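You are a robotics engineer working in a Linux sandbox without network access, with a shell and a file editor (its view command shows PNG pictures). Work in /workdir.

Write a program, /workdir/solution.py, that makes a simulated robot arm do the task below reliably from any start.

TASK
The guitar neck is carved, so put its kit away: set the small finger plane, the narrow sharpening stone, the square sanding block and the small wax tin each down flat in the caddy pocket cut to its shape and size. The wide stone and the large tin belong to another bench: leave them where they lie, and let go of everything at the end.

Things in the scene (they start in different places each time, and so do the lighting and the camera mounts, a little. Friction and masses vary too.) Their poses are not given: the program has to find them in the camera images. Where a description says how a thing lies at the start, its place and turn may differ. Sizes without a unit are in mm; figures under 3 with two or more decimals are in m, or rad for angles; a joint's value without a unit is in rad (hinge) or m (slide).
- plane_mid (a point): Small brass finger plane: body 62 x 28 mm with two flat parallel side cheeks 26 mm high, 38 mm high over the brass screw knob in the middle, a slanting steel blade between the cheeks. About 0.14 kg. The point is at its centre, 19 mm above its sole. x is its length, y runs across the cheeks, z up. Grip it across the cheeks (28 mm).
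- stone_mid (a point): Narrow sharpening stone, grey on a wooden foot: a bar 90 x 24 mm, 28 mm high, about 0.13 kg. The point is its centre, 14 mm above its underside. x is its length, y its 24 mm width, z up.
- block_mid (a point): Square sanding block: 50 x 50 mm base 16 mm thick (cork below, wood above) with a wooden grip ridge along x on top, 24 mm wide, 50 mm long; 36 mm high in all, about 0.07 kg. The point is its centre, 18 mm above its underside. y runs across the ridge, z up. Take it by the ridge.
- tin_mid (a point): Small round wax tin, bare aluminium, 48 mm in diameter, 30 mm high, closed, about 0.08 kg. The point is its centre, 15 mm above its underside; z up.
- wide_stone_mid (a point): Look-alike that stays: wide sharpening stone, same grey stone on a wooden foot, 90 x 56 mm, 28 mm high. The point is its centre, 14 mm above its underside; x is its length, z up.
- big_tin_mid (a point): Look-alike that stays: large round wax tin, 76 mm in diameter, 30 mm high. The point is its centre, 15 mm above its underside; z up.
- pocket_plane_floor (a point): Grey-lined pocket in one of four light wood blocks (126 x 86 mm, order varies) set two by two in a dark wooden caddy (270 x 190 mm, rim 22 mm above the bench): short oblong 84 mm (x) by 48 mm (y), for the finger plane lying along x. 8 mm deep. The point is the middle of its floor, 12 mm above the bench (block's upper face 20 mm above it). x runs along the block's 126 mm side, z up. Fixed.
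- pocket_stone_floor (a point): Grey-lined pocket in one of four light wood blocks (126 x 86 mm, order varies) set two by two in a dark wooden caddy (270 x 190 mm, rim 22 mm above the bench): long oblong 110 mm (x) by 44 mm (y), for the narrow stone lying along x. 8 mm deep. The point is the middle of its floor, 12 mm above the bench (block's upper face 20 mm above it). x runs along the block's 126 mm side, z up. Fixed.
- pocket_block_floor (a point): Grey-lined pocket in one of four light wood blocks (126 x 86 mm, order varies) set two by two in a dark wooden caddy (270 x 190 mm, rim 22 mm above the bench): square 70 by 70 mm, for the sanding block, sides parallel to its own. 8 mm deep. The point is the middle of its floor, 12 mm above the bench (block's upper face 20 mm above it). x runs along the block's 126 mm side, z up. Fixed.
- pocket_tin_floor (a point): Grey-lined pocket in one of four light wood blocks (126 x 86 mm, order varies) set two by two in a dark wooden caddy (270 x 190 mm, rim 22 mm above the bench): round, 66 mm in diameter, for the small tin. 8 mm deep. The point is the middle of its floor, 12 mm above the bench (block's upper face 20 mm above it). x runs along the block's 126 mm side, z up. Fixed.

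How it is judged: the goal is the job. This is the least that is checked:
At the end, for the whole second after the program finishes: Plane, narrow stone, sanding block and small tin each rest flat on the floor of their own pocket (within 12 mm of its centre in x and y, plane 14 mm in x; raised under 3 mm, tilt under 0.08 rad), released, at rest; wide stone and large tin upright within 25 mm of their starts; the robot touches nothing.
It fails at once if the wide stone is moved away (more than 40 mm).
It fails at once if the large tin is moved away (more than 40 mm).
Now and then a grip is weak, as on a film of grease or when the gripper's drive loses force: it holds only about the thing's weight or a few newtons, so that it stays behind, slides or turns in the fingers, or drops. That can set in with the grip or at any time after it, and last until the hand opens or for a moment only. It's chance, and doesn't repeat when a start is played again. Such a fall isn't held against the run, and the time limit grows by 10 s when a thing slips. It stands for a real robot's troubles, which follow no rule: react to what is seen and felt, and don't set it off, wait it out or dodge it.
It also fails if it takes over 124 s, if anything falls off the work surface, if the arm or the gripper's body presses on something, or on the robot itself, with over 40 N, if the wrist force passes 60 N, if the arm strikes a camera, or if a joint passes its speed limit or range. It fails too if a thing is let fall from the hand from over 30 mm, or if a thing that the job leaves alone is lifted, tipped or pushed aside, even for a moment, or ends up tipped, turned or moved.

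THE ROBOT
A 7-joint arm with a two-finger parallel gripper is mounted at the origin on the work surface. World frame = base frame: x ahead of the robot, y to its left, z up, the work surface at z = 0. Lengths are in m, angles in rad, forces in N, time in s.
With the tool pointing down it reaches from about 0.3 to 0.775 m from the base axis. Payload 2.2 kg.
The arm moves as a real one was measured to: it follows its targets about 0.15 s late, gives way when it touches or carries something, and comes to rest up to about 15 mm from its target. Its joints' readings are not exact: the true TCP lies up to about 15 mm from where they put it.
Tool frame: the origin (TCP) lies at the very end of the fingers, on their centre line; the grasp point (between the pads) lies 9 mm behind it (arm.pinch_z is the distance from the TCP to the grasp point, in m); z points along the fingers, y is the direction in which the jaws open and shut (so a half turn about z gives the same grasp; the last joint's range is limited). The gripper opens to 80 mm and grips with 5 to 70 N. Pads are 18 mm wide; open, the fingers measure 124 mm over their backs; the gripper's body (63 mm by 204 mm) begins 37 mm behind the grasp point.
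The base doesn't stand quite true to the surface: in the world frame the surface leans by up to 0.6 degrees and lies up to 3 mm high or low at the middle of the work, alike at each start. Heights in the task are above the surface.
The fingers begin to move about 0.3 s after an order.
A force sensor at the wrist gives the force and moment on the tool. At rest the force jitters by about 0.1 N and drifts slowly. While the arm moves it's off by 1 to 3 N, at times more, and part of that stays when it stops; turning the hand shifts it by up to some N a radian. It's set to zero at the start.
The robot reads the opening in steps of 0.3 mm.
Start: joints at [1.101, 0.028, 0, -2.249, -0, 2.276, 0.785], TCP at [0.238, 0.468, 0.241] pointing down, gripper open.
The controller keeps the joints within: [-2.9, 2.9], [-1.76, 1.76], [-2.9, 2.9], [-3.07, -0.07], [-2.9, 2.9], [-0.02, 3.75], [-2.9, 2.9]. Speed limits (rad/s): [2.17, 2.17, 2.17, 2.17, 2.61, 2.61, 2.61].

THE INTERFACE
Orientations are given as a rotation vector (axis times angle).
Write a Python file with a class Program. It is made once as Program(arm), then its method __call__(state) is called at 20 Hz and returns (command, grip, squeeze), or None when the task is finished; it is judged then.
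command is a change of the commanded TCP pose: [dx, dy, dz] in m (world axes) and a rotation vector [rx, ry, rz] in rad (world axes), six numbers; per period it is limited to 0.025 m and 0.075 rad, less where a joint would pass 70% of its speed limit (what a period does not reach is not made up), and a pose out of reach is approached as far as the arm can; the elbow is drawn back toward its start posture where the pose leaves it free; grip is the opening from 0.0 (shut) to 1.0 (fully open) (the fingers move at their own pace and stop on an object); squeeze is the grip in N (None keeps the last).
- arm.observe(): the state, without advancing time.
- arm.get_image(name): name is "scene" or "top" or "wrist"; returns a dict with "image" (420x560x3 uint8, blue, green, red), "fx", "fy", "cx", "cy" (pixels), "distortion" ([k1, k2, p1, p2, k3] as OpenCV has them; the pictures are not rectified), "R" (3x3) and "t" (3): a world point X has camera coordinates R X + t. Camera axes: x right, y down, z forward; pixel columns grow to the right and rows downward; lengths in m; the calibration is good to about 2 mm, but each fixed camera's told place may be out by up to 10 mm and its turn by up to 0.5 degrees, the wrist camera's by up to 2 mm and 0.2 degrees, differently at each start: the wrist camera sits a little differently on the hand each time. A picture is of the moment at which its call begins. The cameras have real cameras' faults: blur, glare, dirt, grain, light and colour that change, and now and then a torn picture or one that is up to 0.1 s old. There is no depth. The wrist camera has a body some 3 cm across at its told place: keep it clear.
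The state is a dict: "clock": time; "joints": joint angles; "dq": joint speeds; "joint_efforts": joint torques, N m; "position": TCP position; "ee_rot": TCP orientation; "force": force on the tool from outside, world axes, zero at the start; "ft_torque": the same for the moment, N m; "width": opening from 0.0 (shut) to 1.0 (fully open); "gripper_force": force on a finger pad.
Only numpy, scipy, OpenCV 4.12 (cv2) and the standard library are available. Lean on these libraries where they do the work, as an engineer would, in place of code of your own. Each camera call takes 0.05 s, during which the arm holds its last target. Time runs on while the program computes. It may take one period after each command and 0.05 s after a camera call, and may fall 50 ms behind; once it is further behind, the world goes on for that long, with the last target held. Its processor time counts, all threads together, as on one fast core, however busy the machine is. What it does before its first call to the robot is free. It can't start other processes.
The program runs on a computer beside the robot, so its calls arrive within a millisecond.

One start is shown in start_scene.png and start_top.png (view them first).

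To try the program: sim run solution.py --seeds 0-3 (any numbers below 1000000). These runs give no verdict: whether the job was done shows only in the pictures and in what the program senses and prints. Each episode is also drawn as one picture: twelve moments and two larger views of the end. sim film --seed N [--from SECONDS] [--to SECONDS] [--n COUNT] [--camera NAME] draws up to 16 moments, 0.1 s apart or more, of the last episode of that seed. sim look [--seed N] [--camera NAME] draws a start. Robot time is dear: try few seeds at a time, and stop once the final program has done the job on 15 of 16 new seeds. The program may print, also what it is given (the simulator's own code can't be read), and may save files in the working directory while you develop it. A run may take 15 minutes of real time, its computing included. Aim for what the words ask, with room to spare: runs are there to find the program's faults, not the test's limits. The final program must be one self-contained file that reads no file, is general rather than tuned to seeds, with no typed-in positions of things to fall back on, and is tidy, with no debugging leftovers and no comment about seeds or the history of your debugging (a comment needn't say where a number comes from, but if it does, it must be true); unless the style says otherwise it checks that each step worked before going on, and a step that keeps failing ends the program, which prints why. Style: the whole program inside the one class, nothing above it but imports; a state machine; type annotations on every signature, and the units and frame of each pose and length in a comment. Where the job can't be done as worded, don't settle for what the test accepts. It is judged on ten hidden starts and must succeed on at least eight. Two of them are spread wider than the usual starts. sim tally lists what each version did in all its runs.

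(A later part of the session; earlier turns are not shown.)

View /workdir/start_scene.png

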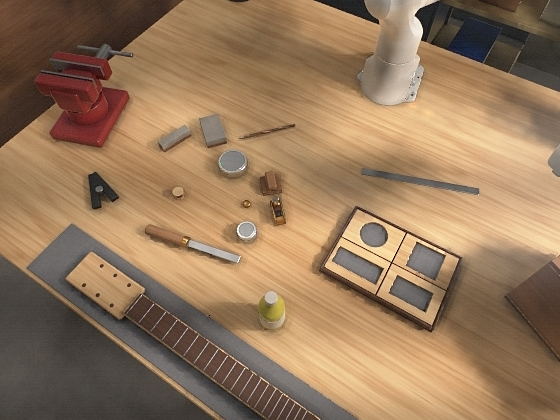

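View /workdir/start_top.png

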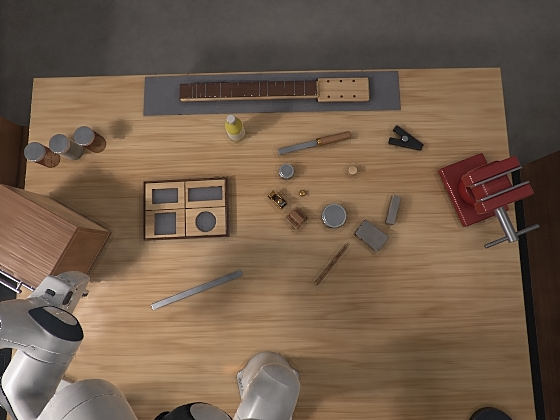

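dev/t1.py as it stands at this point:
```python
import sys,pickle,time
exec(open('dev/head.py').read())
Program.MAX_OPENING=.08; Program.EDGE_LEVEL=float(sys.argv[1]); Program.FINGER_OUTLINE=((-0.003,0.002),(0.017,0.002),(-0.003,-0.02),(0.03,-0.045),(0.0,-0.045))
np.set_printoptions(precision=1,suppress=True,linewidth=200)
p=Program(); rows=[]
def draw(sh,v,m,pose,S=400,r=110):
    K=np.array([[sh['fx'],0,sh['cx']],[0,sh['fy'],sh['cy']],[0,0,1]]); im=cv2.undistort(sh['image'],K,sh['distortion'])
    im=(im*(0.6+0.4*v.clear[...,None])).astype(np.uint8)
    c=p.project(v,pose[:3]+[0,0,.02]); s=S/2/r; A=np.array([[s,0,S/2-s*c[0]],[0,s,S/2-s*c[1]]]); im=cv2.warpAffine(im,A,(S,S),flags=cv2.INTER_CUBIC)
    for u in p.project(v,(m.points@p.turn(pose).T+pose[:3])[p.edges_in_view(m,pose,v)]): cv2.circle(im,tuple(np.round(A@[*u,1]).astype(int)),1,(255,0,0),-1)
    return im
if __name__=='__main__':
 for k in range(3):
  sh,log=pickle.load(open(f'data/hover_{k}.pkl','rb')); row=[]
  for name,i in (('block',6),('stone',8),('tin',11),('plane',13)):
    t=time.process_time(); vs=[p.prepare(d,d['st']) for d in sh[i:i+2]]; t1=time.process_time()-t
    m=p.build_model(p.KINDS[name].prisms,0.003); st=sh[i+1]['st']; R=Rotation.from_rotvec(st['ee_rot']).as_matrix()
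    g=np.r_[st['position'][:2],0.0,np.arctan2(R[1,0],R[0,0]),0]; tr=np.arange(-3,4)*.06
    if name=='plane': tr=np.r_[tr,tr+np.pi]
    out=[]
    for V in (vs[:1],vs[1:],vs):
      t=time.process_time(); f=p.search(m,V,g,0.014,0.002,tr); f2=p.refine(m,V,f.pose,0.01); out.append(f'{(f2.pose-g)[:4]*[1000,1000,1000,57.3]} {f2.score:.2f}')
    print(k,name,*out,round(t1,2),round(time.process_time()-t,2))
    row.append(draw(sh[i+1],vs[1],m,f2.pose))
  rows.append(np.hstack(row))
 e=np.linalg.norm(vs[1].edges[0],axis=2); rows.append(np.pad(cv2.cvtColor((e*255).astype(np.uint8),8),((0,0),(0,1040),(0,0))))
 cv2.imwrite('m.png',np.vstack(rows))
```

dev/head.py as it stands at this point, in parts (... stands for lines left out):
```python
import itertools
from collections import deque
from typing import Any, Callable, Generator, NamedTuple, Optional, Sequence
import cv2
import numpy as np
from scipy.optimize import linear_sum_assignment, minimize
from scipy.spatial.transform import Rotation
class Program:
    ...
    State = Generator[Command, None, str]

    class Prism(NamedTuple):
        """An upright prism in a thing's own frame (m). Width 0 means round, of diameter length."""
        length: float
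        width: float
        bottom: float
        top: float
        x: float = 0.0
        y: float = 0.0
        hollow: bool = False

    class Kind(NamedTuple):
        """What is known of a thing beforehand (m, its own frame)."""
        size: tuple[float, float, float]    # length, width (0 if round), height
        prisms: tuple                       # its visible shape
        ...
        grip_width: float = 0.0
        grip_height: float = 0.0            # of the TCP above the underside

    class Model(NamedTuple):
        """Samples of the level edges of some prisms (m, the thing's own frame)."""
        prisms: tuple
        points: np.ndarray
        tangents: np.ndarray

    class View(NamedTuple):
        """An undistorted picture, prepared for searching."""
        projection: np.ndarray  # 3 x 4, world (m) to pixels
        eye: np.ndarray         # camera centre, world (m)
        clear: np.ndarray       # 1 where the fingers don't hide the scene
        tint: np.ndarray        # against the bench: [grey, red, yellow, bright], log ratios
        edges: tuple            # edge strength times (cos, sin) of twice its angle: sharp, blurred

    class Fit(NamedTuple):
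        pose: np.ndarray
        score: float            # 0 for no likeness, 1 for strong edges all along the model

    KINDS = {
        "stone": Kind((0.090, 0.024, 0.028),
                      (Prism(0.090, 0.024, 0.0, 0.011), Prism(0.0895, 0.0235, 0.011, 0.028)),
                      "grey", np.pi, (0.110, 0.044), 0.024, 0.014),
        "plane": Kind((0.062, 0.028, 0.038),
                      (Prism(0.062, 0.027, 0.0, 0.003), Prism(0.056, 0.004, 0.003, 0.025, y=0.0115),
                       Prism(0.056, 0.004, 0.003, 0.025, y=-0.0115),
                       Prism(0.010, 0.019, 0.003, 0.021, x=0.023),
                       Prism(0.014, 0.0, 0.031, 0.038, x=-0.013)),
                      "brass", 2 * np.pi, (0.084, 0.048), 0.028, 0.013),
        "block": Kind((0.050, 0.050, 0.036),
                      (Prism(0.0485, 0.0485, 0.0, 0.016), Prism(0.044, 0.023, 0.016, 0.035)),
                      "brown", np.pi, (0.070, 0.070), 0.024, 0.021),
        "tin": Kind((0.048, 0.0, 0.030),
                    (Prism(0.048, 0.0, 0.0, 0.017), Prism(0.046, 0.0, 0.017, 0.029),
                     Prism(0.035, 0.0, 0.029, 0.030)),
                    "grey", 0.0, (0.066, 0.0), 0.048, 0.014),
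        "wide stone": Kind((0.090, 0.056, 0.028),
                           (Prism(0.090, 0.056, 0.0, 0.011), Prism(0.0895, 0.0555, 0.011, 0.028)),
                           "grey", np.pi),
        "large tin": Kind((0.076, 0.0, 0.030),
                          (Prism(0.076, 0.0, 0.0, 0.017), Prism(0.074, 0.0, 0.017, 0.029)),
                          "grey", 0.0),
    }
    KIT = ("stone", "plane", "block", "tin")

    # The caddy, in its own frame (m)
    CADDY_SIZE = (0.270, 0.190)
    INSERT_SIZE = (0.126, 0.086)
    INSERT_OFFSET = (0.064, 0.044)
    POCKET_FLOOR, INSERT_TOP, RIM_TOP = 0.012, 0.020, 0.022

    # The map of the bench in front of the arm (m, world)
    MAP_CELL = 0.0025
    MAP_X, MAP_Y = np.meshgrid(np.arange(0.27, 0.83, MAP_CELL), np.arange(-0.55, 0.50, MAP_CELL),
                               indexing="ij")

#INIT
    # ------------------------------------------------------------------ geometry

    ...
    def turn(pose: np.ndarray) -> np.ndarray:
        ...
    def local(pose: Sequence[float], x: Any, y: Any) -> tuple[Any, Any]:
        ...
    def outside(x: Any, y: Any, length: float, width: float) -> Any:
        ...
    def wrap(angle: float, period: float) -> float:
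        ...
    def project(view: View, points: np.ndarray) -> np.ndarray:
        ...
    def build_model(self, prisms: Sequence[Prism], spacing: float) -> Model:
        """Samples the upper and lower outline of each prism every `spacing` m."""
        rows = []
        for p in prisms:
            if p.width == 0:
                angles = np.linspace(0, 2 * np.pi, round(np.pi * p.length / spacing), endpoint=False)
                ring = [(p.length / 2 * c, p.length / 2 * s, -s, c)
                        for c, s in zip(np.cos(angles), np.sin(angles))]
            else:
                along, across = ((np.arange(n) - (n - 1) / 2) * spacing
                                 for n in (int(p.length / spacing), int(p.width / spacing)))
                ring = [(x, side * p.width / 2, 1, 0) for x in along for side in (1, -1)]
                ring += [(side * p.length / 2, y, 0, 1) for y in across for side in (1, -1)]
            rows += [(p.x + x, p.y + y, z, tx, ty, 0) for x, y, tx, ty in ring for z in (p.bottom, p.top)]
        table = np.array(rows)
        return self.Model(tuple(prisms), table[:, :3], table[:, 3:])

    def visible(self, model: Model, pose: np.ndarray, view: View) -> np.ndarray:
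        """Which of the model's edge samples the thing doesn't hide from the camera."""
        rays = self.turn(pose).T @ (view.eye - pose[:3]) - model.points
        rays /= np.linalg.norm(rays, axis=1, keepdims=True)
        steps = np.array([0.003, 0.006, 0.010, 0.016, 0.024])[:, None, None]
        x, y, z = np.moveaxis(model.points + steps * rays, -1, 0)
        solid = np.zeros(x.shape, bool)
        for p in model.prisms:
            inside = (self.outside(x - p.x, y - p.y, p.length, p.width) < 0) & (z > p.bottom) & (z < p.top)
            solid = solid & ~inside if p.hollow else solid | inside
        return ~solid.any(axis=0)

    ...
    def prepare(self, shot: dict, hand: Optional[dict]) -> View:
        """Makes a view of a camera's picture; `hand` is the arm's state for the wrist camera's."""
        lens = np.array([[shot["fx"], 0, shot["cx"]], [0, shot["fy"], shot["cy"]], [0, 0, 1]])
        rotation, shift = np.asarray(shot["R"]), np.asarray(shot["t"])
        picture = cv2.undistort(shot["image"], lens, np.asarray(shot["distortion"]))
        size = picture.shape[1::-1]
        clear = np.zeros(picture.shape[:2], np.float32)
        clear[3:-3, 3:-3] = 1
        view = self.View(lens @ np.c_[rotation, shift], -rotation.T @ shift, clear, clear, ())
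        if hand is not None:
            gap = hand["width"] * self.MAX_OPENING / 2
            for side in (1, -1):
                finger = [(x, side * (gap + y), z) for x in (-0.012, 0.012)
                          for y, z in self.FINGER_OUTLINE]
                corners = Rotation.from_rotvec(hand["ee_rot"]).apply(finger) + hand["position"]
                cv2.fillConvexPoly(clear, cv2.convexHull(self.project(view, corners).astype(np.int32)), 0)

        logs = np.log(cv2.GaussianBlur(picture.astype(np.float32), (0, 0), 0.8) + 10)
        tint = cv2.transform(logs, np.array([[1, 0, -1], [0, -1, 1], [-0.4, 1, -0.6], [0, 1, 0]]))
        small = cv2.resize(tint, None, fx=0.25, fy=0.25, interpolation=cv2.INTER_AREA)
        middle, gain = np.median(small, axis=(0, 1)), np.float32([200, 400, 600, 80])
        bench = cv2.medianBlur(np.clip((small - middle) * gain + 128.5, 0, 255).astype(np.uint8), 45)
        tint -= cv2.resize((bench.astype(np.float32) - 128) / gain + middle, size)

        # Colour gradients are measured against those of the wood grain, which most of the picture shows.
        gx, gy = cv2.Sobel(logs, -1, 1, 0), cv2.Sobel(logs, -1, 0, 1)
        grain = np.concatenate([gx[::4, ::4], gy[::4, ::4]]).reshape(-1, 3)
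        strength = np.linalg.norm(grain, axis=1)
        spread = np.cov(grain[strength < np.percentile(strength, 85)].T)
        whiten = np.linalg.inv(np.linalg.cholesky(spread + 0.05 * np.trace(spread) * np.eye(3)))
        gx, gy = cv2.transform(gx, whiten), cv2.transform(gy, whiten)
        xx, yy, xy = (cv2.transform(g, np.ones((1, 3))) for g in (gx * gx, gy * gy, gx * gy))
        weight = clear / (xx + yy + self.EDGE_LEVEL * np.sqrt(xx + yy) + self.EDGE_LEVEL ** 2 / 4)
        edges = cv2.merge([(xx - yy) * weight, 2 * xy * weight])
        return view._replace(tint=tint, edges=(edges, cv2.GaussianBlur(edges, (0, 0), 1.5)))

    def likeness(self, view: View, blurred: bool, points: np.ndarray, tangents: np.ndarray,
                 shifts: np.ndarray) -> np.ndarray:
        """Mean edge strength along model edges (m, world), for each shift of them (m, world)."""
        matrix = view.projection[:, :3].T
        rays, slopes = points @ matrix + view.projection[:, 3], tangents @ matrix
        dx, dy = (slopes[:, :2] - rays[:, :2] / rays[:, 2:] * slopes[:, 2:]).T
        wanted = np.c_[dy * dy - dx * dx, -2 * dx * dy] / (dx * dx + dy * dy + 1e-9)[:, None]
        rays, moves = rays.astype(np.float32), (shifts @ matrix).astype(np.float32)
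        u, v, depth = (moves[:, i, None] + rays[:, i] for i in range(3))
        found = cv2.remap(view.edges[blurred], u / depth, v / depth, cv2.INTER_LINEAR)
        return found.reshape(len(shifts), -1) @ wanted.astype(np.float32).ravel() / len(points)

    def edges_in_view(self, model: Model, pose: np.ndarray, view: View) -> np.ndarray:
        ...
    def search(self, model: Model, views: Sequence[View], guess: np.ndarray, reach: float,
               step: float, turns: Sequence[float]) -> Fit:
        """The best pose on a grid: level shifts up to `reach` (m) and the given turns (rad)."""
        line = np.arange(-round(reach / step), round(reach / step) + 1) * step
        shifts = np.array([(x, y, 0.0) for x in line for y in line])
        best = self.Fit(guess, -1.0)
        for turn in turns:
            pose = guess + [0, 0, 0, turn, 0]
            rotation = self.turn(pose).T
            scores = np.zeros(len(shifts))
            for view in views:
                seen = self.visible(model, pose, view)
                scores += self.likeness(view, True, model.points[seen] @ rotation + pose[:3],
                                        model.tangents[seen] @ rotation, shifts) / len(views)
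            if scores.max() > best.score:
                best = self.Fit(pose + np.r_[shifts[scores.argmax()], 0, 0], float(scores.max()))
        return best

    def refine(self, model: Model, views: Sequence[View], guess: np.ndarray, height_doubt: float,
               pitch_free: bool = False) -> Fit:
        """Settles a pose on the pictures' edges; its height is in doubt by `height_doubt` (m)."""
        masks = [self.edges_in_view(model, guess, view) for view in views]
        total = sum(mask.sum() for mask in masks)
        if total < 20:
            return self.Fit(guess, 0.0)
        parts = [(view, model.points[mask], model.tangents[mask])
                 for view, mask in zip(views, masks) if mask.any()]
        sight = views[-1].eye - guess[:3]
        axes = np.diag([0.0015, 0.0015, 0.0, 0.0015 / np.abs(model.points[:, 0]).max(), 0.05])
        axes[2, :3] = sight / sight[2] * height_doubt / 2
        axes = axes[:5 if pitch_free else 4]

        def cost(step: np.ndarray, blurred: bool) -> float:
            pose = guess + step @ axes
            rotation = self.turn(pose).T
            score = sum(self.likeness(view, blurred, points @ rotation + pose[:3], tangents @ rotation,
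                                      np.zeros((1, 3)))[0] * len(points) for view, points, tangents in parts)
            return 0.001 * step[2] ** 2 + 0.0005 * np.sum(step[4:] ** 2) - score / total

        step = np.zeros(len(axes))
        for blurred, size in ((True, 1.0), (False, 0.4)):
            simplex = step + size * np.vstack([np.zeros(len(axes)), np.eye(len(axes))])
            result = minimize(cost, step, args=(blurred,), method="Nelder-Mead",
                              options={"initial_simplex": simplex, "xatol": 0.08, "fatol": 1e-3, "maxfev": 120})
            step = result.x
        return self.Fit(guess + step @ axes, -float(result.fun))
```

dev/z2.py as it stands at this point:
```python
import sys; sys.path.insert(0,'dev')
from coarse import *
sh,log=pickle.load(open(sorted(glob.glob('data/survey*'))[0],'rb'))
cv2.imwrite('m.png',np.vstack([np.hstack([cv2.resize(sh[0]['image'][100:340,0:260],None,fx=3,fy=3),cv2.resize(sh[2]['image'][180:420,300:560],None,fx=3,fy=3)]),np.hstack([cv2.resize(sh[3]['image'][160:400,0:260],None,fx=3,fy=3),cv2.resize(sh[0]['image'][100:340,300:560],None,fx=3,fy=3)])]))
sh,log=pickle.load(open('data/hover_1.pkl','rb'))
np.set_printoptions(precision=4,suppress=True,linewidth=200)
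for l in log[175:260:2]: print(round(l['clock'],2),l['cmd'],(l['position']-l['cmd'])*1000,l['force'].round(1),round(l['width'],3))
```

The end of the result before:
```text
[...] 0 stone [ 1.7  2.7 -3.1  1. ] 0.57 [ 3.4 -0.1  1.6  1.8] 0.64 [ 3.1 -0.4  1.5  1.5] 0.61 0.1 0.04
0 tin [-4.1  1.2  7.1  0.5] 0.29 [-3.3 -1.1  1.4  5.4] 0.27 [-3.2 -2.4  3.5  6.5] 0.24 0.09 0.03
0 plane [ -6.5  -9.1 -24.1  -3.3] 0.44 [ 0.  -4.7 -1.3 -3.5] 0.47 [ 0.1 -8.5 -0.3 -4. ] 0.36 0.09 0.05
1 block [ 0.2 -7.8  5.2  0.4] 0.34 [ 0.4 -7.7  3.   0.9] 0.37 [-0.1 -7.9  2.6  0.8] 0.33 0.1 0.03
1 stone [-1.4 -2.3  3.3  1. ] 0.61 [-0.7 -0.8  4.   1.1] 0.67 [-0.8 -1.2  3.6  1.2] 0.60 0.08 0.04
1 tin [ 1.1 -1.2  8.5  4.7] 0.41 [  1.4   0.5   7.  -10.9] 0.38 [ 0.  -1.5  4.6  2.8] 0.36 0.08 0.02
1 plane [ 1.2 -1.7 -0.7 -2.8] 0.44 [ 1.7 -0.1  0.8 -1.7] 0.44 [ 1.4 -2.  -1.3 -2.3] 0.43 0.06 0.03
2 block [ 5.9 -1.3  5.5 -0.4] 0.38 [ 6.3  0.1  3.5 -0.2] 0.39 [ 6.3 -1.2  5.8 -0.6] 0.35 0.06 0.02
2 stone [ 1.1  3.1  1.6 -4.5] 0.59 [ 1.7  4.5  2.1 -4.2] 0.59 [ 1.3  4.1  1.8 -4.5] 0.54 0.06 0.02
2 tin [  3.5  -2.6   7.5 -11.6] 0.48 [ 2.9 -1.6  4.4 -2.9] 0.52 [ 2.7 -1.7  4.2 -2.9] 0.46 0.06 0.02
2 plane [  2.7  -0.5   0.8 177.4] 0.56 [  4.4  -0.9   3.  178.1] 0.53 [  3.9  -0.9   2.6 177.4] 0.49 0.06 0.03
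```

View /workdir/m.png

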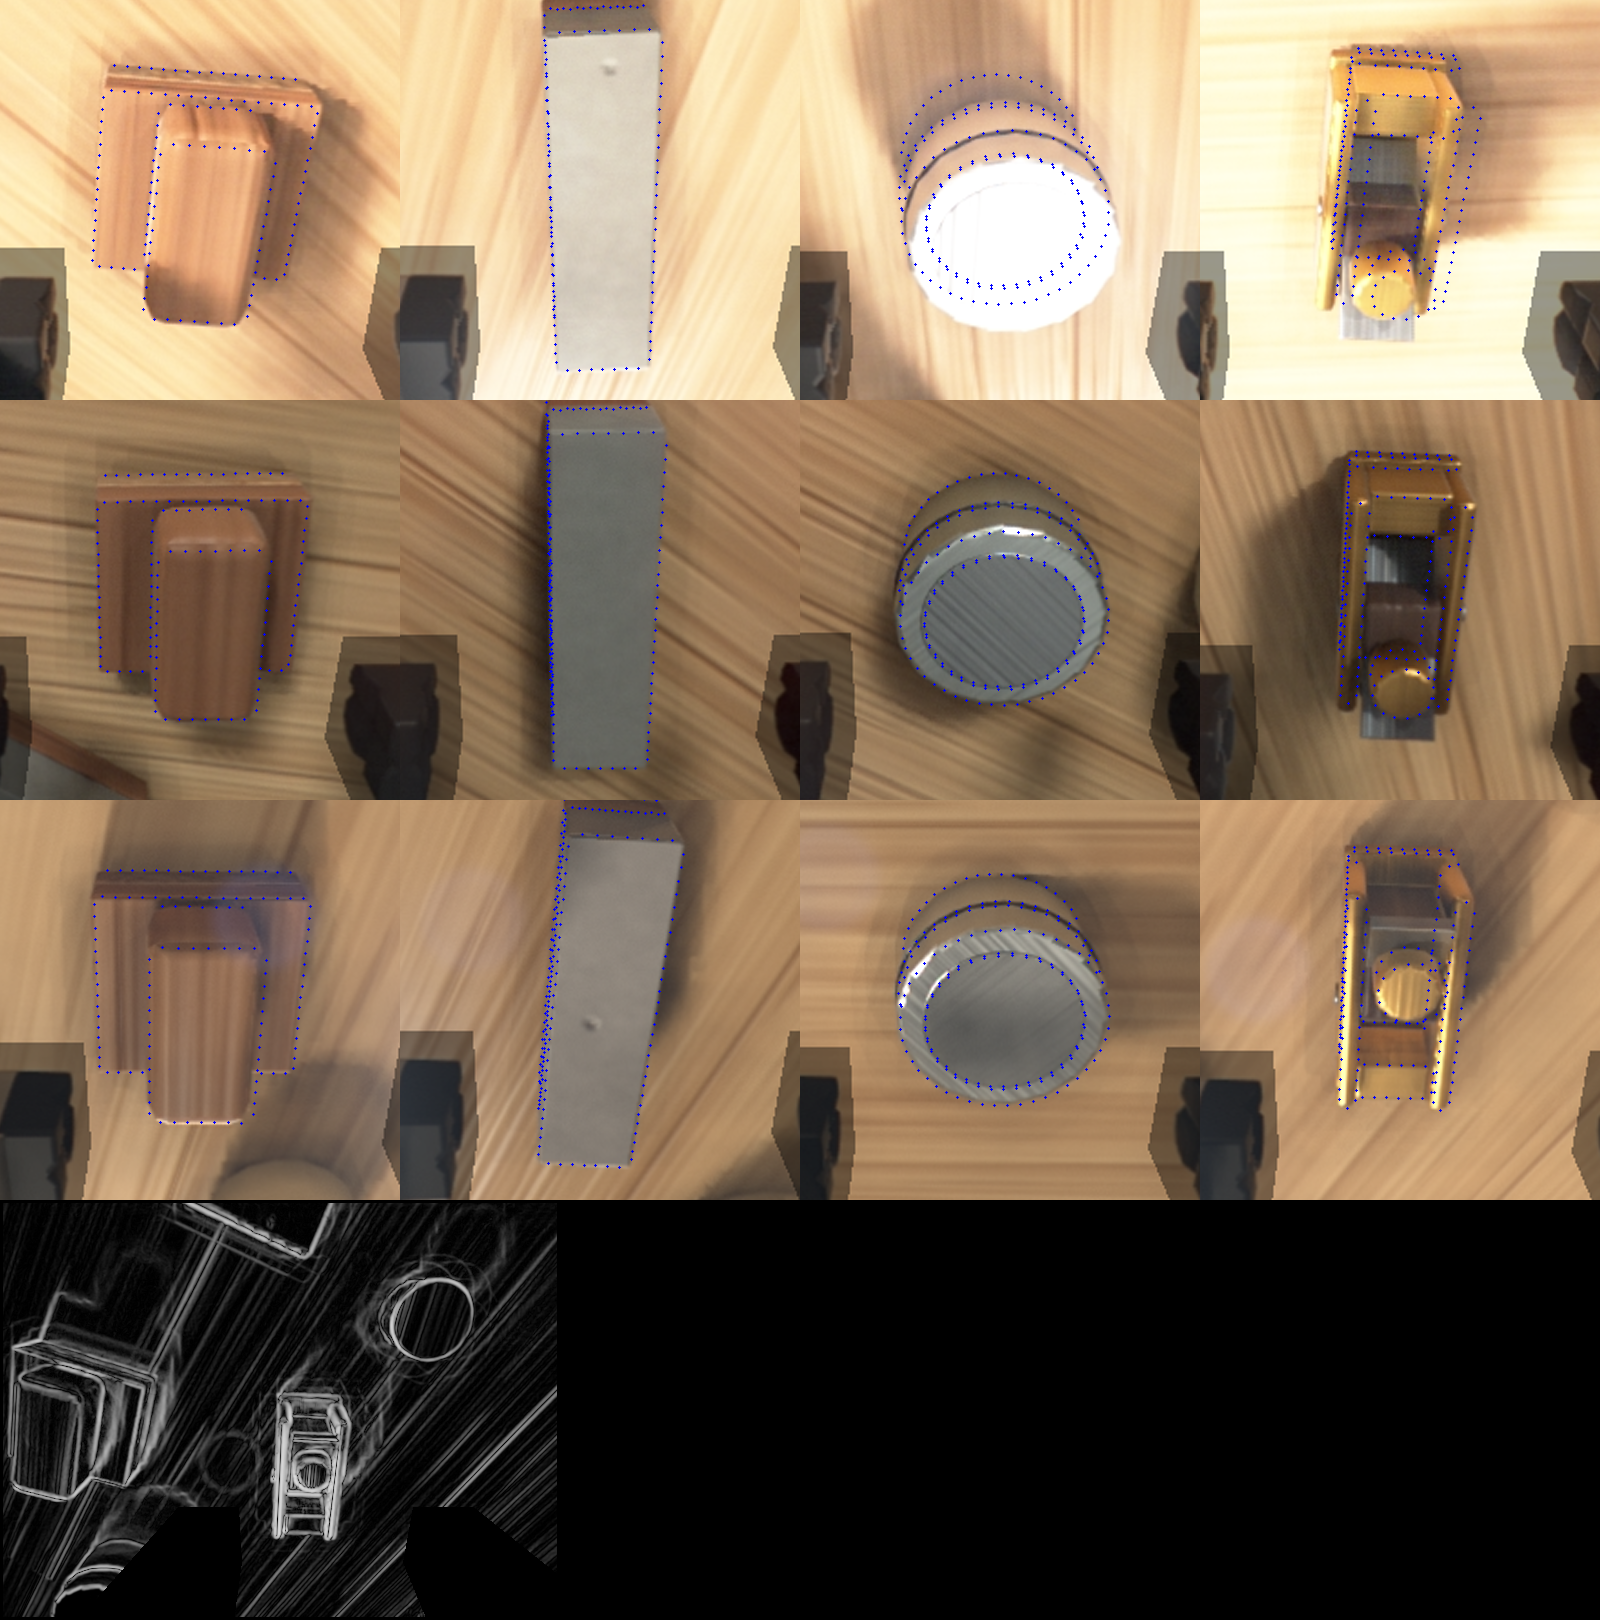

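```bash
cd /workdir; python3 - <<'E'
s=open('dev/head.py').read()
def rep(a,b):
    global s
    assert a in s,a
    s=s.replace(a,b)
rep("""        top: float
        x: float""","""        top: float
        tone: int = 0           # 1 if it is greyer than what is around it, -1 if browner or yellower
        x: float""")
rep("""        tangents: np.ndarray

""","""        tangents: np.ndarray    # anticlockwise seen from above
        tones: np.ndarray

""")
rep("""edges: tuple            # edge strength times (cos, sin) of twice its angle: sharp, blurred""","""edges: tuple            # sharp and blurred: [cos 2a, sin 2a] of edges, [x, y] slope of greyness""")
i=s.index('    KINDS = {'); j=s.index('    KIT =')
s=s[:i]+'''    KINDS = {
        "stone": Kind((0.090, 0.024, 0.028),
                      (Prism(0.089, 0.023, 0.0, 0.011), Prism(0.0885, 0.0232, 0.011, 0.0275, 1)),
                      "grey", np.pi, (0.110, 0.044), 0.024, 0.014),
        "plane": Kind((0.062, 0.028, 0.038),
                      (Prism(0.062, 0.026, 0.0, 0.003),
                       Prism(0.056, 0.004, 0.003, 0.025, -1, y=0.011),
                       Prism(0.056, 0.004, 0.003, 0.025, -1, y=-0.011),
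                       Prism(0.010, 0.018, 0.003, 0.021, -1, x=0.023),
                       Prism(0.0135, 0.0, 0.031, 0.038, -1, x=-0.013)),
                      "brass", 2 * np.pi, (0.084, 0.048), 0.028, 0.013),
        "block": Kind((0.050, 0.050, 0.036),
                      (Prism(0.0485, 0.0485, 0.0, 0.016, -1), Prism(0.044, 0.0225, 0.016, 0.035, -1)),
                      "brown", np.pi, (0.070, 0.070), 0.024, 0.021),
        "tin": Kind((0.048, 0.0, 0.030),
                    (Prism(0.047, 0.0, 0.0, 0.017), Prism(0.0455, 0.0, 0.017, 0.029, 1)),
                    "grey", 0.0, (0.066, 0.0), 0.048, 0.014),
        "wide stone": Kind((0.090, 0.056, 0.028),
                           (Prism(0.089, 0.055, 0.0, 0.011), Prism(0.0885, 0.055, 0.011, 0.0275, 1)),
                           "grey", np.pi),
        "large tin": Kind((0.076, 0.0, 0.030),
                          (Prism(0.075, 0.0, 0.0, 0.017), Prism(0.0735, 0.0, 0.017, 0.029, 1)),
                          "grey", 0.0),
    }
'''+s[j:]
rep("(x, side * p.width / 2, 1, 0)","(x, side * p.width / 2, -side, 0)")
rep("(side * p.length / 2, y, 0, 1)","(side * p.length / 2, y, 0, side)")
rep("rows += [(p.x + x, p.y + y, z, tx, ty, 0) for x, y, tx, ty in ring for z in (p.bottom, p.top)]","""rows += [(p.x + x, p.y + y, z, tx, ty, 0, p.tone)
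                     for x, y, tx, ty in ring for z in (p.bottom, p.top)]""")
rep("table[:, 3:])","table[:, 3:6], table[:, 6])")
rep("""        edges = cv2.merge([(xx - yy) * weight, 2 * xy * weight])
""","""        grey = cv2.GaussianBlur(cv2.transform(logs, np.array([[1.0, 1.0, -2.0]])), (0, 0), 0.7)
        gx, gy = cv2.Sobel(grey, -1, 1, 0), cv2.Sobel(grey, -1, 0, 1)
        slope = cv2.magnitude(gx, gy)
        share = clear / (slope + 5 * np.median(slope[::4, ::4]) + 0.05)
        edges = cv2.merge([(xx - yy) * weight, 2 * xy * weight, gx * share, gy * share])
""")
i=s.index('    def likeness'); j=s.index('        rays, moves =')
s=s[:i]+'''    def likeness(self, view: View, blurred: bool, model: Model, pose: np.ndarray,
                 shifts: np.ndarray) -> np.ndarray:
        """Mean edge strength along a model's edges, for each shift (m, world) of its pose."""
        matrix = view.projection[:, :3].T
        to_rays = self.turn(pose).T @ matrix
        rays = model.points @ to_rays + pose[:3] @ matrix + view.projection[:, 3]
        slopes = model.tangents @ to_rays
        dx, dy = (slopes[:, :2] - rays[:, :2] / rays[:, 2:] * slopes[:, 2:]).T
        dx, dy = (dx, dy) / (np.hypot(dx, dy) + 1e-9)
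        wanted = np.stack([dy * dy - dx * dx, -2 * dx * dy, model.tones * dy, -model.tones * dx], axis=1)
'''+s[j:]
rep("ravel() / len(points)","ravel() / len(wanted)")
rep("""            rotation = self.turn(pose).T
            scores = np.zeros(len(shifts))
            for view in views:
                seen = self.visible(model, pose, view)
                scores += self.likeness(view, True, model.points[seen] @ rotation + pose[:3],
                                        model.tangents[seen] @ rotation, shifts) / len(views)
""","""            scores = np.mean([self.likeness(view, True, self.part(model, self.visible(model, pose, view)),
                                            pose, shifts) for view in views], axis=0)
""")
rep("""        parts = [(view, model.points[mask], model.tangents[mask])
                 for view, mask in zip(views, masks) if mask.any()]""","""        parts = [(view, self.part(model, mask)) for view, mask in zip(views, masks) if mask.any()]""")
rep("""            rotation = self.turn(pose).T
            score = sum(self.likeness(view, blurred, points @ rotation + pose[:3], tangents @ rotation,
                                      np.zeros((1, 3)))[0] * len(points) for view, points, tangents in parts)
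""","""            score = sum(self.likeness(view, blurred, part, pose, np.zeros((1, 3)))[0] * len(part.points)
                        for view, part in parts)
""")
rep("""    def visible(self""","""    def part(self, model: Model, chosen: np.ndarray) -> Model:
        return self.Model(model.prisms, model.points[chosen], model.tangents[chosen], model.tones[chosen])

    def visible(self""")
rep("# 0 for no likeness, 1 for strong edges all along the model","# 0 for no likeness, about 1 for clear edges all along the model")
open('dev/head.py','w').write(s)
E
export OMP_NUM_THREADS=1 OPENBLAS_NUM_THREADS=1; python3 dev/t1.py 5
```

View /workdir/m.png

```text
0 block [-1.  -0.4  0.4 -5. ] 0.59 [-2.3  0.  -0.2 -5.3] 0.59 [-2.2 -1.1 -1.3 -5.1] 0.55 0.09 0.02
0 stone [ 3.3 -1.9  4.1  1.8] 1.16 [ 3.8 -1.1  3.5  1.9] 1.26 [ 3.6 -1.4  3.8  1.6] 1.17 0.07 0.02
0 tin [-4.4  0.9  8.4 10.1] 0.87 [-4.2  0.8  9.1  7.1] 0.90 [-4.3  0.5  9.4 12.3] 0.89 0.06 0.02
0 plane [-2.2 -7.4 -8.  -3.4] 0.69 [ 0.8 -4.4  0.8 -3.2] 0.77 [-3.6 -7.2 -8.5 -3.4] 0.61 0.06 0.04
1 block [-0.4 -8.   4.3  0.9] 0.76 [-0.3 -7.7  2.2  0.9] 0.73 [-0.4 -7.9  2.3  1. ] 0.71 0.07 0.02
1 stone [-0.8 -1.3  6.4  1.1] 1.22 [0.1 0.2 6.  1.2] 1.28 [-0.1 -0.2  6.1  1.1] 1.19 0.06 0.02
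1 tin [ 2.4 -0.7 10.   1.3] 0.94 [1.9 0.5 6.9 1.3] 0.96 [ 1.4 -0.3  6.   2.4] 0.85 0.06 0.02
1 plane [ 0.7 -0.1  5.9 -1.4] 0.80 [ 1.3  1.2  5.4 -1.7] 0.79 [ 1.   0.3  4.7 -1.6] 0.77 0.07 0.04
2 block [ 5.9 -1.3  5.6 -0.5] 0.80 [ 6.7 -0.2  4.1 -0.5] 0.70 [ 6.4 -0.6  4.4 -0.5] 0.70 0.06 0.02
2 stone [ 2.   2.   5.3 -4.4] 1.12 [ 2.5  3.3  4.4 -4.3] 1.15 [ 2.3  2.6  4.8 -4.4] 1.08 0.06 0.02
2 tin [ 2.6 -2.   5.5 -5.8] 0.99 [ 4.6 -0.8  5.8 10.6] 1.06 [ 3.6 -1.5  4.8 -4.9] 0.95 0.06 0.02
2 plane [  5.6  -3.6  10.1 177.3] 1.00 [  4.7  -2.    4.4 180.9] 0.68 [  4.9  -2.1   4.7 179.1] 0.72 0.06 0.04
```

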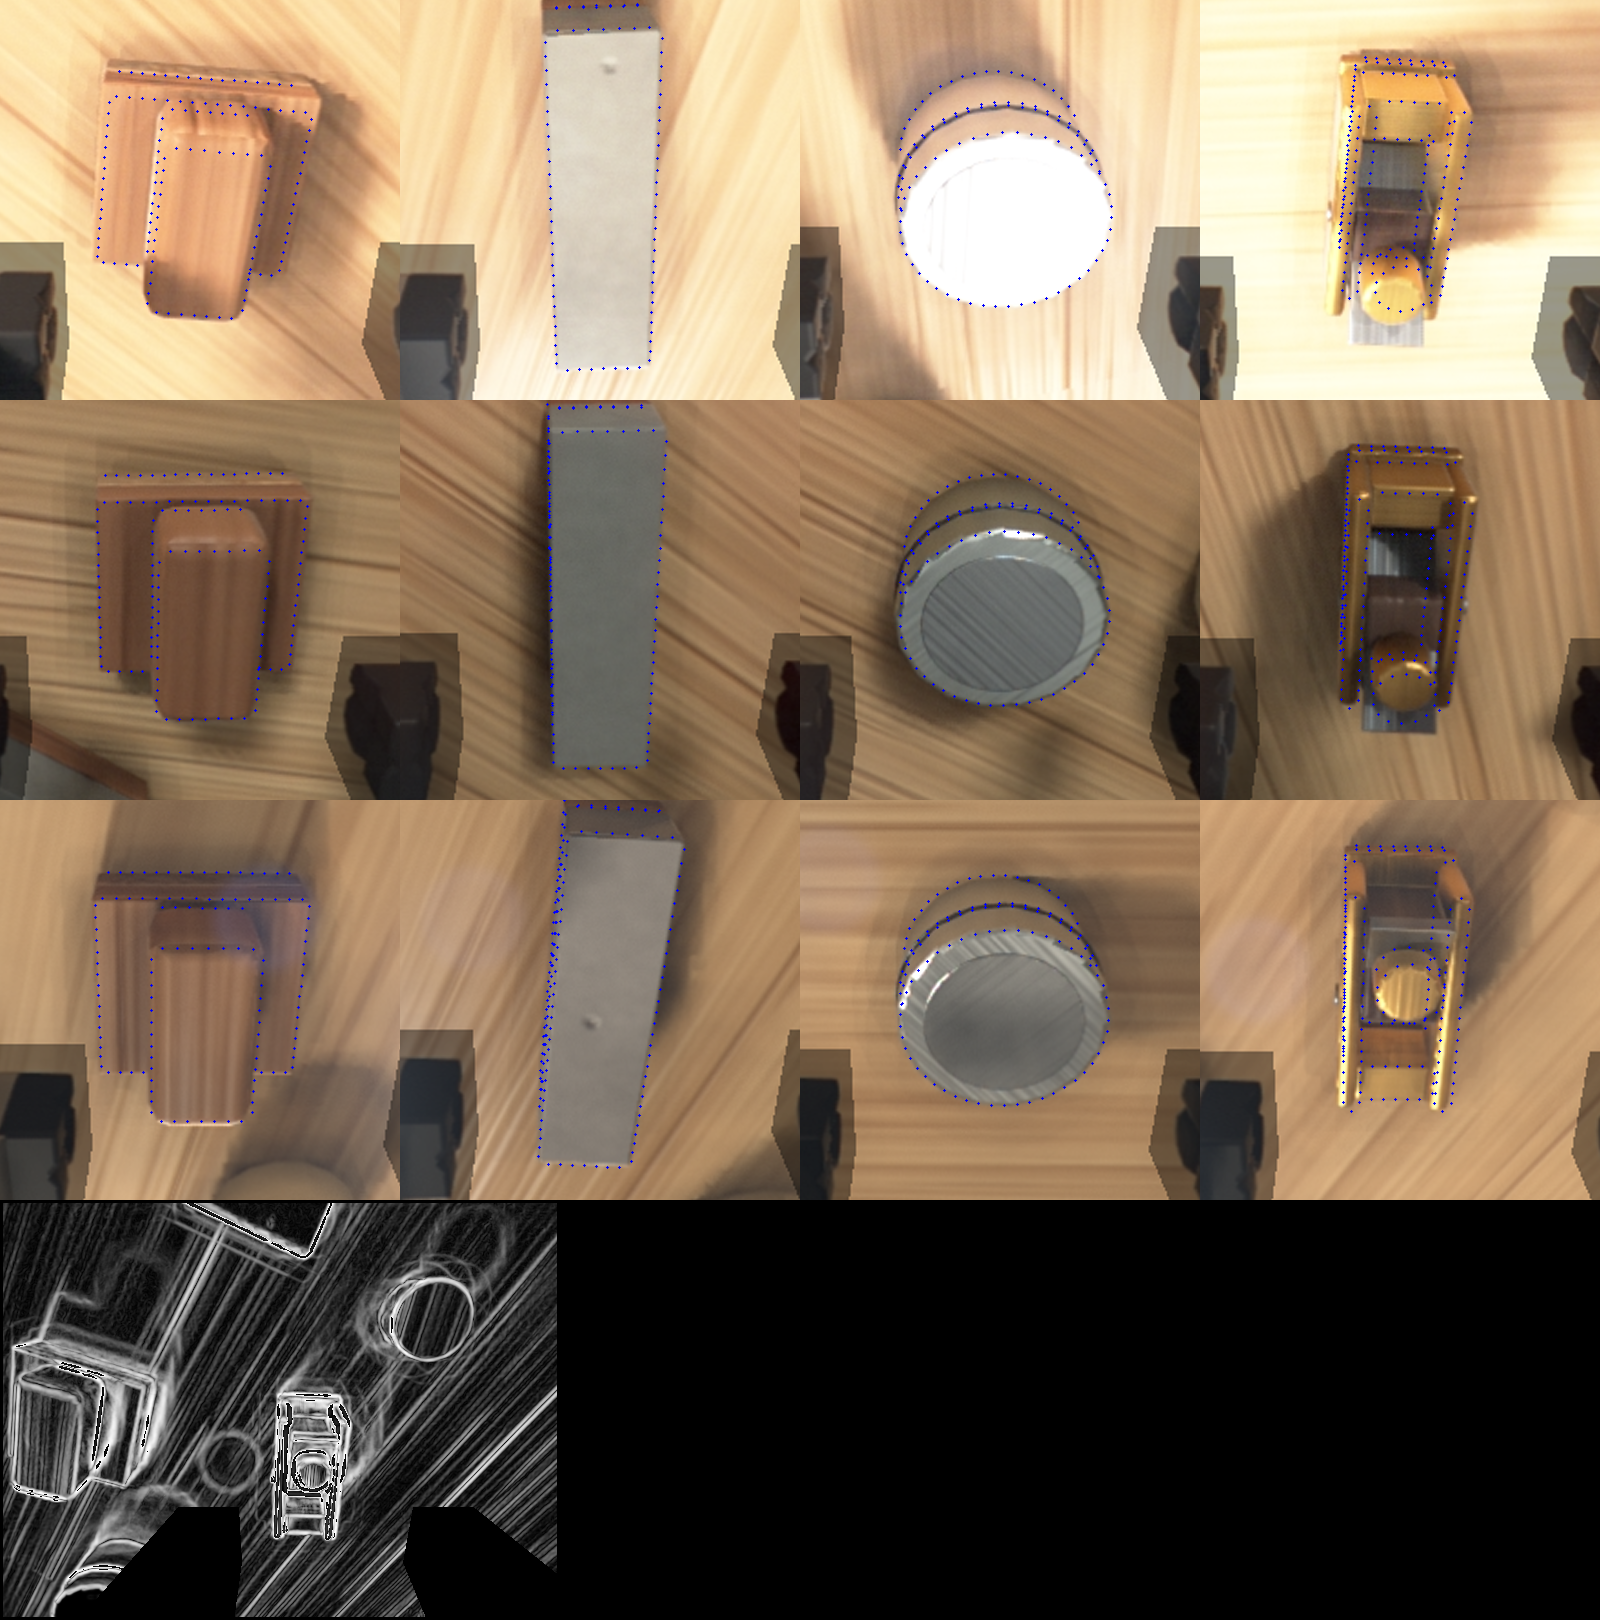

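```bash
cd /workdir; sed -i 's/MAP_CELL = 0.0025/MAP_CELL = 0.004/' dev/head.py; cat > dev/find.py <<'E'
    # ------------------------------------------------------------------ finding things

    def mosaic(self, views: Sequence[View], height: float) -> np.ndarray:
        """The views' tints laid on the bench map at a height (m); steep views count most."""
        points = np.dstack([self.MAP_X, self.MAP_Y, np.full_like(self.MAP_X, height)])
        tints, weights = 0.0, 1e-4
        for view in views:
            pixels = self.project(view, points)
            slant = np.hypot(self.MAP_X - view.eye[0], self.MAP_Y - view.eye[1]) / view.eye[2]
            weight = cv2.remap(view.clear, pixels, None, cv2.INTER_LINEAR) / (1 + 4 * slant ** 2) ** 2
            tints = tints + cv2.remap(view.tint, pixels, None, cv2.INTER_LINEAR) * weight[..., None]
            weights = weights + weight[..., None]
        return (tints / weights).astype(np.float32)

    @staticmethod
    def cue(tint: np.ndarray, colour: str) -> np.ndarray:
        """How much a tint looks like a colour, 0 to 1 (a little more for deep brown)."""
        grey, red, yellow, bright = np.moveaxis(tint, -1, 0)
        if colour == "grey":
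            return np.clip((grey - red - 0.08) / 0.3, 0, 1)
        if colour == "brown":
            return np.clip((red - yellow - 0.02) / 0.15, 0, 1.5) * np.clip(-bright / 0.15, 0, 1)
        if colour == "brass":
            return np.clip(-bright / 0.8, 0, 0.7) + np.clip((yellow - 0.01) / 0.08, 0, 0.7) * (grey < 0.05)
        return np.clip((yellow - 0.05) / 0.12, 0, 1)

    def stencil(self, yaw: float, radius: float) -> tuple[np.ndarray, np.ndarray]:
        """The x and y (m), in a frame turned by `yaw`, of the map cells within `radius` (m)."""
        line = np.arange(-round(radius / self.MAP_CELL), round(radius / self.MAP_CELL) + 1) * self.MAP_CELL
        return self.local((0, 0, 0, yaw), line[:, None], line[None, :])

    @staticmethod
    def mean_under(image: np.ndarray, mask: np.ndarray) -> np.ndarray:
        return cv2.filter2D(image, -1, (mask / mask.sum()).astype(np.float32))

    def propose(self, cue: np.ndarray, kind: Kind, allowed: np.ndarray, count: int) -> list[Fit]:
        """The places where a patch of the thing's colour and outline stands out on all four sides."""
        length, width, _ = kind.size
        yaws = np.arange(0, np.pi, np.pi / 16) if width else [0.0]
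        stack = []
        for yaw in yaws:
            x, y = self.stencil(yaw, 0.064)
            gap = self.outside(x, y, length, width)
            ring = (gap > 0.004) & (gap < 0.013)
            sides = [ring & (sign * a > 0) & (np.abs(b) < 0.4 * span) for sign in (1, -1)
                     for a, b, span in ((x, y, width or length), (y, x, length))]
            around = np.array([self.mean_under(cue, side) for side in sides])
            stack.append(self.mean_under(cue, gap < 0) - (around.max(axis=0) + around.mean(axis=0)) / 2)
        scores, turns = np.where(allowed, np.max(stack, axis=0), -1), np.argmax(stack, axis=0)
        proposals = []
        for _ in range(count):
            cell = np.unravel_index(scores.argmax(), scores.shape)
            x, y = self.MAP_X[cell], self.MAP_Y[cell]
            proposals.append(self.Fit(np.array([x, y, 0, yaws[turns[cell]], 0]), float(scores[cell])))
            scores[np.hypot(self.MAP_X - x, self.MAP_Y - y) < 0.03] = -1
        return proposals

    def best_views(self, views: Sequence[View], model: Model, pose: np.ndarray) -> list[View]:
        """The two views that show a thing most fully and most nearly from above."""
        def demerit(view: View) -> float:
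            shown = self.edges_in_view(model, pose, view).sum() / self.visible(model, pose, view).sum()
            return float(np.linalg.norm(view.eye[:2] - pose[:2])) - shown

        first, *others = sorted(views, key=demerit)
        return [view for view in others[:1] if demerit(view) < -0.55] + [first]

    def find_thing(self, name: str, views: Sequence[View], tint: np.ndarray, allowed: np.ndarray) -> Fit:
        """Colour proposes places on the map, and the thing's edges decide among them."""
        kind, model = self.KINDS[name], self.models[name]
        plain = kind.colour == "grey"
        turns = np.arange(-3, 4) * 0.07 if plain else np.arange(0, kind.period, np.pi / 20)
        fits = []
        for guess, colour_score in self.propose(self.cue(tint, kind.colour), kind, allowed, 3 if plain else 6):
            guess[2] = self.bench_height(guess)
            near = self.best_views(views, model, guess)
            pose = self.search(model, near[-1:], guess, 0.0125, 0.0025, turns if kind.period else [0.0]).pose
            fit = self.refine(model, near, pose, 0.006)
            fits.append(self.Fit(fit.pose, fit.score + colour_score / 2))
#DEBUG1
        return max(fits, key=lambda fit: fit.score)

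    def find_caddy(self, views: Sequence[View]) -> Fit:
        """Finds four grey patches set two by two, tells which pocket is which and fits the edges."""
        grey = self.cue(self.mosaic(views, self.POCKET_FLOOR + 0.006), "grey")
        best = self.Fit(np.zeros(5), -1.0)
        for yaw in np.arange(0, np.pi, np.pi / 36):
            x, y = self.stencil(yaw, 0.16)
            a, b = np.abs(np.abs(x) - self.INSERT_OFFSET[0]), np.abs(np.abs(y) - self.INSERT_OFFSET[1])
            wood = (self.outside(a, b, *self.INSERT_SIZE) < 0) & ((a > 0.056) | (b > 0.036))
            scores = self.mean_under(grey, (a < 0.028) & (b < 0.021)) - self.mean_under(grey, wood)
            cell = np.unravel_index(scores.argmax(), scores.shape)
            if scores[cell] > best.score:
                best = self.Fit(np.array([self.MAP_X[cell], self.MAP_Y[cell], 0, yaw, 0]), scores[cell])

        x, y = self.local(best.pose, self.MAP_X, self.MAP_Y)
        places = [np.multiply(self.INSERT_OFFSET, signs) for signs in itertools.product((1, -1), repeat=2)]
        misfit = [[np.abs(grey - (self.outside(x - a, y - b, *self.KINDS[name].pocket) < 0))
                   [self.outside(x - a, y - b, *self.INSERT_SIZE) < 0].sum() for a, b in places]
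                  for name in self.KIT]
        self.pocket_offsets = {name: places[i] for name, i in zip(self.KIT, linear_sum_assignment(misfit)[1])}
        prisms = [self.Prism(*self.CADDY_SIZE, 0.0, self.RIM_TOP - 0.002)]
        for name, (a, b) in self.pocket_offsets.items():
            prisms += [self.Prism(*self.INSERT_SIZE, 0.0, self.INSERT_TOP, 0, a, b),
                       self.Prism(*self.KINDS[name].pocket, self.POCKET_FLOOR, self.INSERT_TOP, 1, a, b, True)]
        model = self.build_model(prisms, 0.006)
        self.models["caddy"] = model = self.part(model, model.points[:, 2] > 0)
        near = self.best_views(views, model, best.pose)
        pose = self.search(model, near[-1:], best.pose, 0.008, 0.002, np.arange(-5, 6) * 0.015).pose
        return self.refine(model, near, pose, 0.01)

    def find_bottle(self, views: Sequence[View]) -> Optional[np.ndarray]:
        """World x and y (m) of the yellow glue bottle, the one tall thing that stands near the kit."""
        yellow = self.cue(self.mosaic(views, self.BOTTLE_SHOULDER), "yellow")
        scores = self.mean_under(yellow, np.hypot(*self.stencil(0.0, 0.028)) < 0.028)
        cell = np.unravel_index(scores.argmax(), scores.shape)
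#DEBUG2
        return np.array([self.MAP_X[cell], self.MAP_Y[cell]]) if scores[cell] > 0.2 else None

    def distance_map(self, pose: np.ndarray, size: Sequence[float]) -> np.ndarray:
        """How far (m) each map cell lies outside a thing's outline."""
        return self.outside(*self.local(pose, self.MAP_X, self.MAP_Y), size[0], size[1])

E
cat > dev/t2.py <<'E'
import sys,pickle,time,glob
exec(open('dev/head.py').read()+open('dev/find.py').read().replace('#DEBUG1','        print("  ",name,(max(fits,key=lambda f:f.score).pose*1000).round()[:4],np.sort([f.score for f in fits])[::-1].round(2))').replace('#DEBUG2','        print("bottle",scores[cell],self.MAP_X[cell], self.MAP_Y[cell])'))
Program.MAX_OPENING=.08; Program.EDGE_LEVEL=5.; Program.FINGER_OUTLINE=((-0.003,0.002),(0.017,0.002),(-0.003,-0.02),(0.03,-0.045),(0.0,-0.045)); Program.BOTTLE_SHOULDER=.095
np.set_printoptions(suppress=True,linewidth=200)
rows=[]
for f in sorted(glob.glob('data/survey*'))+sorted(glob.glob('data/hover*')):
    p=Program(); p.models={n:p.build_model(k.prisms,0.004) for n,k in p.KINDS.items()}
    sh,log=pickle.load(open(f,'rb')); idx=(3,5,7) if 'surv' in f else (2,3,4,5)
    t=time.process_time(); vs=[p.prepare(sh[i],sh[i]['st']) for i in idx]
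    fx=[p.prepare(sh[i],None) for i in ((0,2) if 'surv' in f else (0,1))]
    for v in ([fx[0]],[fx[1]],fx): p.find_bottle(v)
    c=p.find_caddy(vs); print(f,c.pose.round(4),c.score); p.bench_height=lambda g:c.pose[2]
    tint=p.mosaic(vs,0.025+c.pose[2]); ok=p.distance_map(c.pose,p.CADDY_SIZE)>0.01; R={}
    for n in ('wide stone','large tin','tin','stone','block','plane'):
        R[n]=p.find_thing(n,vs,tint,ok); ok&=p.distance_map(R[n].pose,p.KINDS[n].size)>0.015
    print(time.process_time()-t)
    im=cv2.resize((np.dstack([p.cue(tint,k) for k in('grey','brown','brass')])*180).clip(0,255).astype(np.uint8),None,fx=2,fy=2)
    for n,v in R.items(): cv2.putText(im,n,(int((v.pose[1]+.55)/.002),int((v.pose[0]-.27)/.002)),0,.4,(255,255,255))
    rows.append(im)
rows.append(rows[0]*0)
cv2.imwrite('m.png',np.vstack([np.hstack(rows[i:i+3]) for i in range(0,12,3)]))
E
export OMP_NUM_THREADS=1 OPENBLAS_NUM_THREADS=1; python3 dev/t2.py
```

View /workdir/m.png

```text
bottle 0.5448662 0.7460000000000004 0.026000000000000467
bottle 0.6270606 0.7580000000000005 0.04200000000000048
bottle 0.49957746 0.7540000000000004 0.03800000000000048
Traceback (most recent call last):
  File "/workdir/dev/t2.py", line 12, in <module>
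    c=p.find_caddy(vs); print(f,c.pose.round(4),c.score); p.bench_height=lambda g:c.pose[2]
  File "<string>", line 379, in find_caddy
  File "<string>", line 332, in best_views
NameError: name 'View' is not defined. Did you mean: 'self.View'?
```

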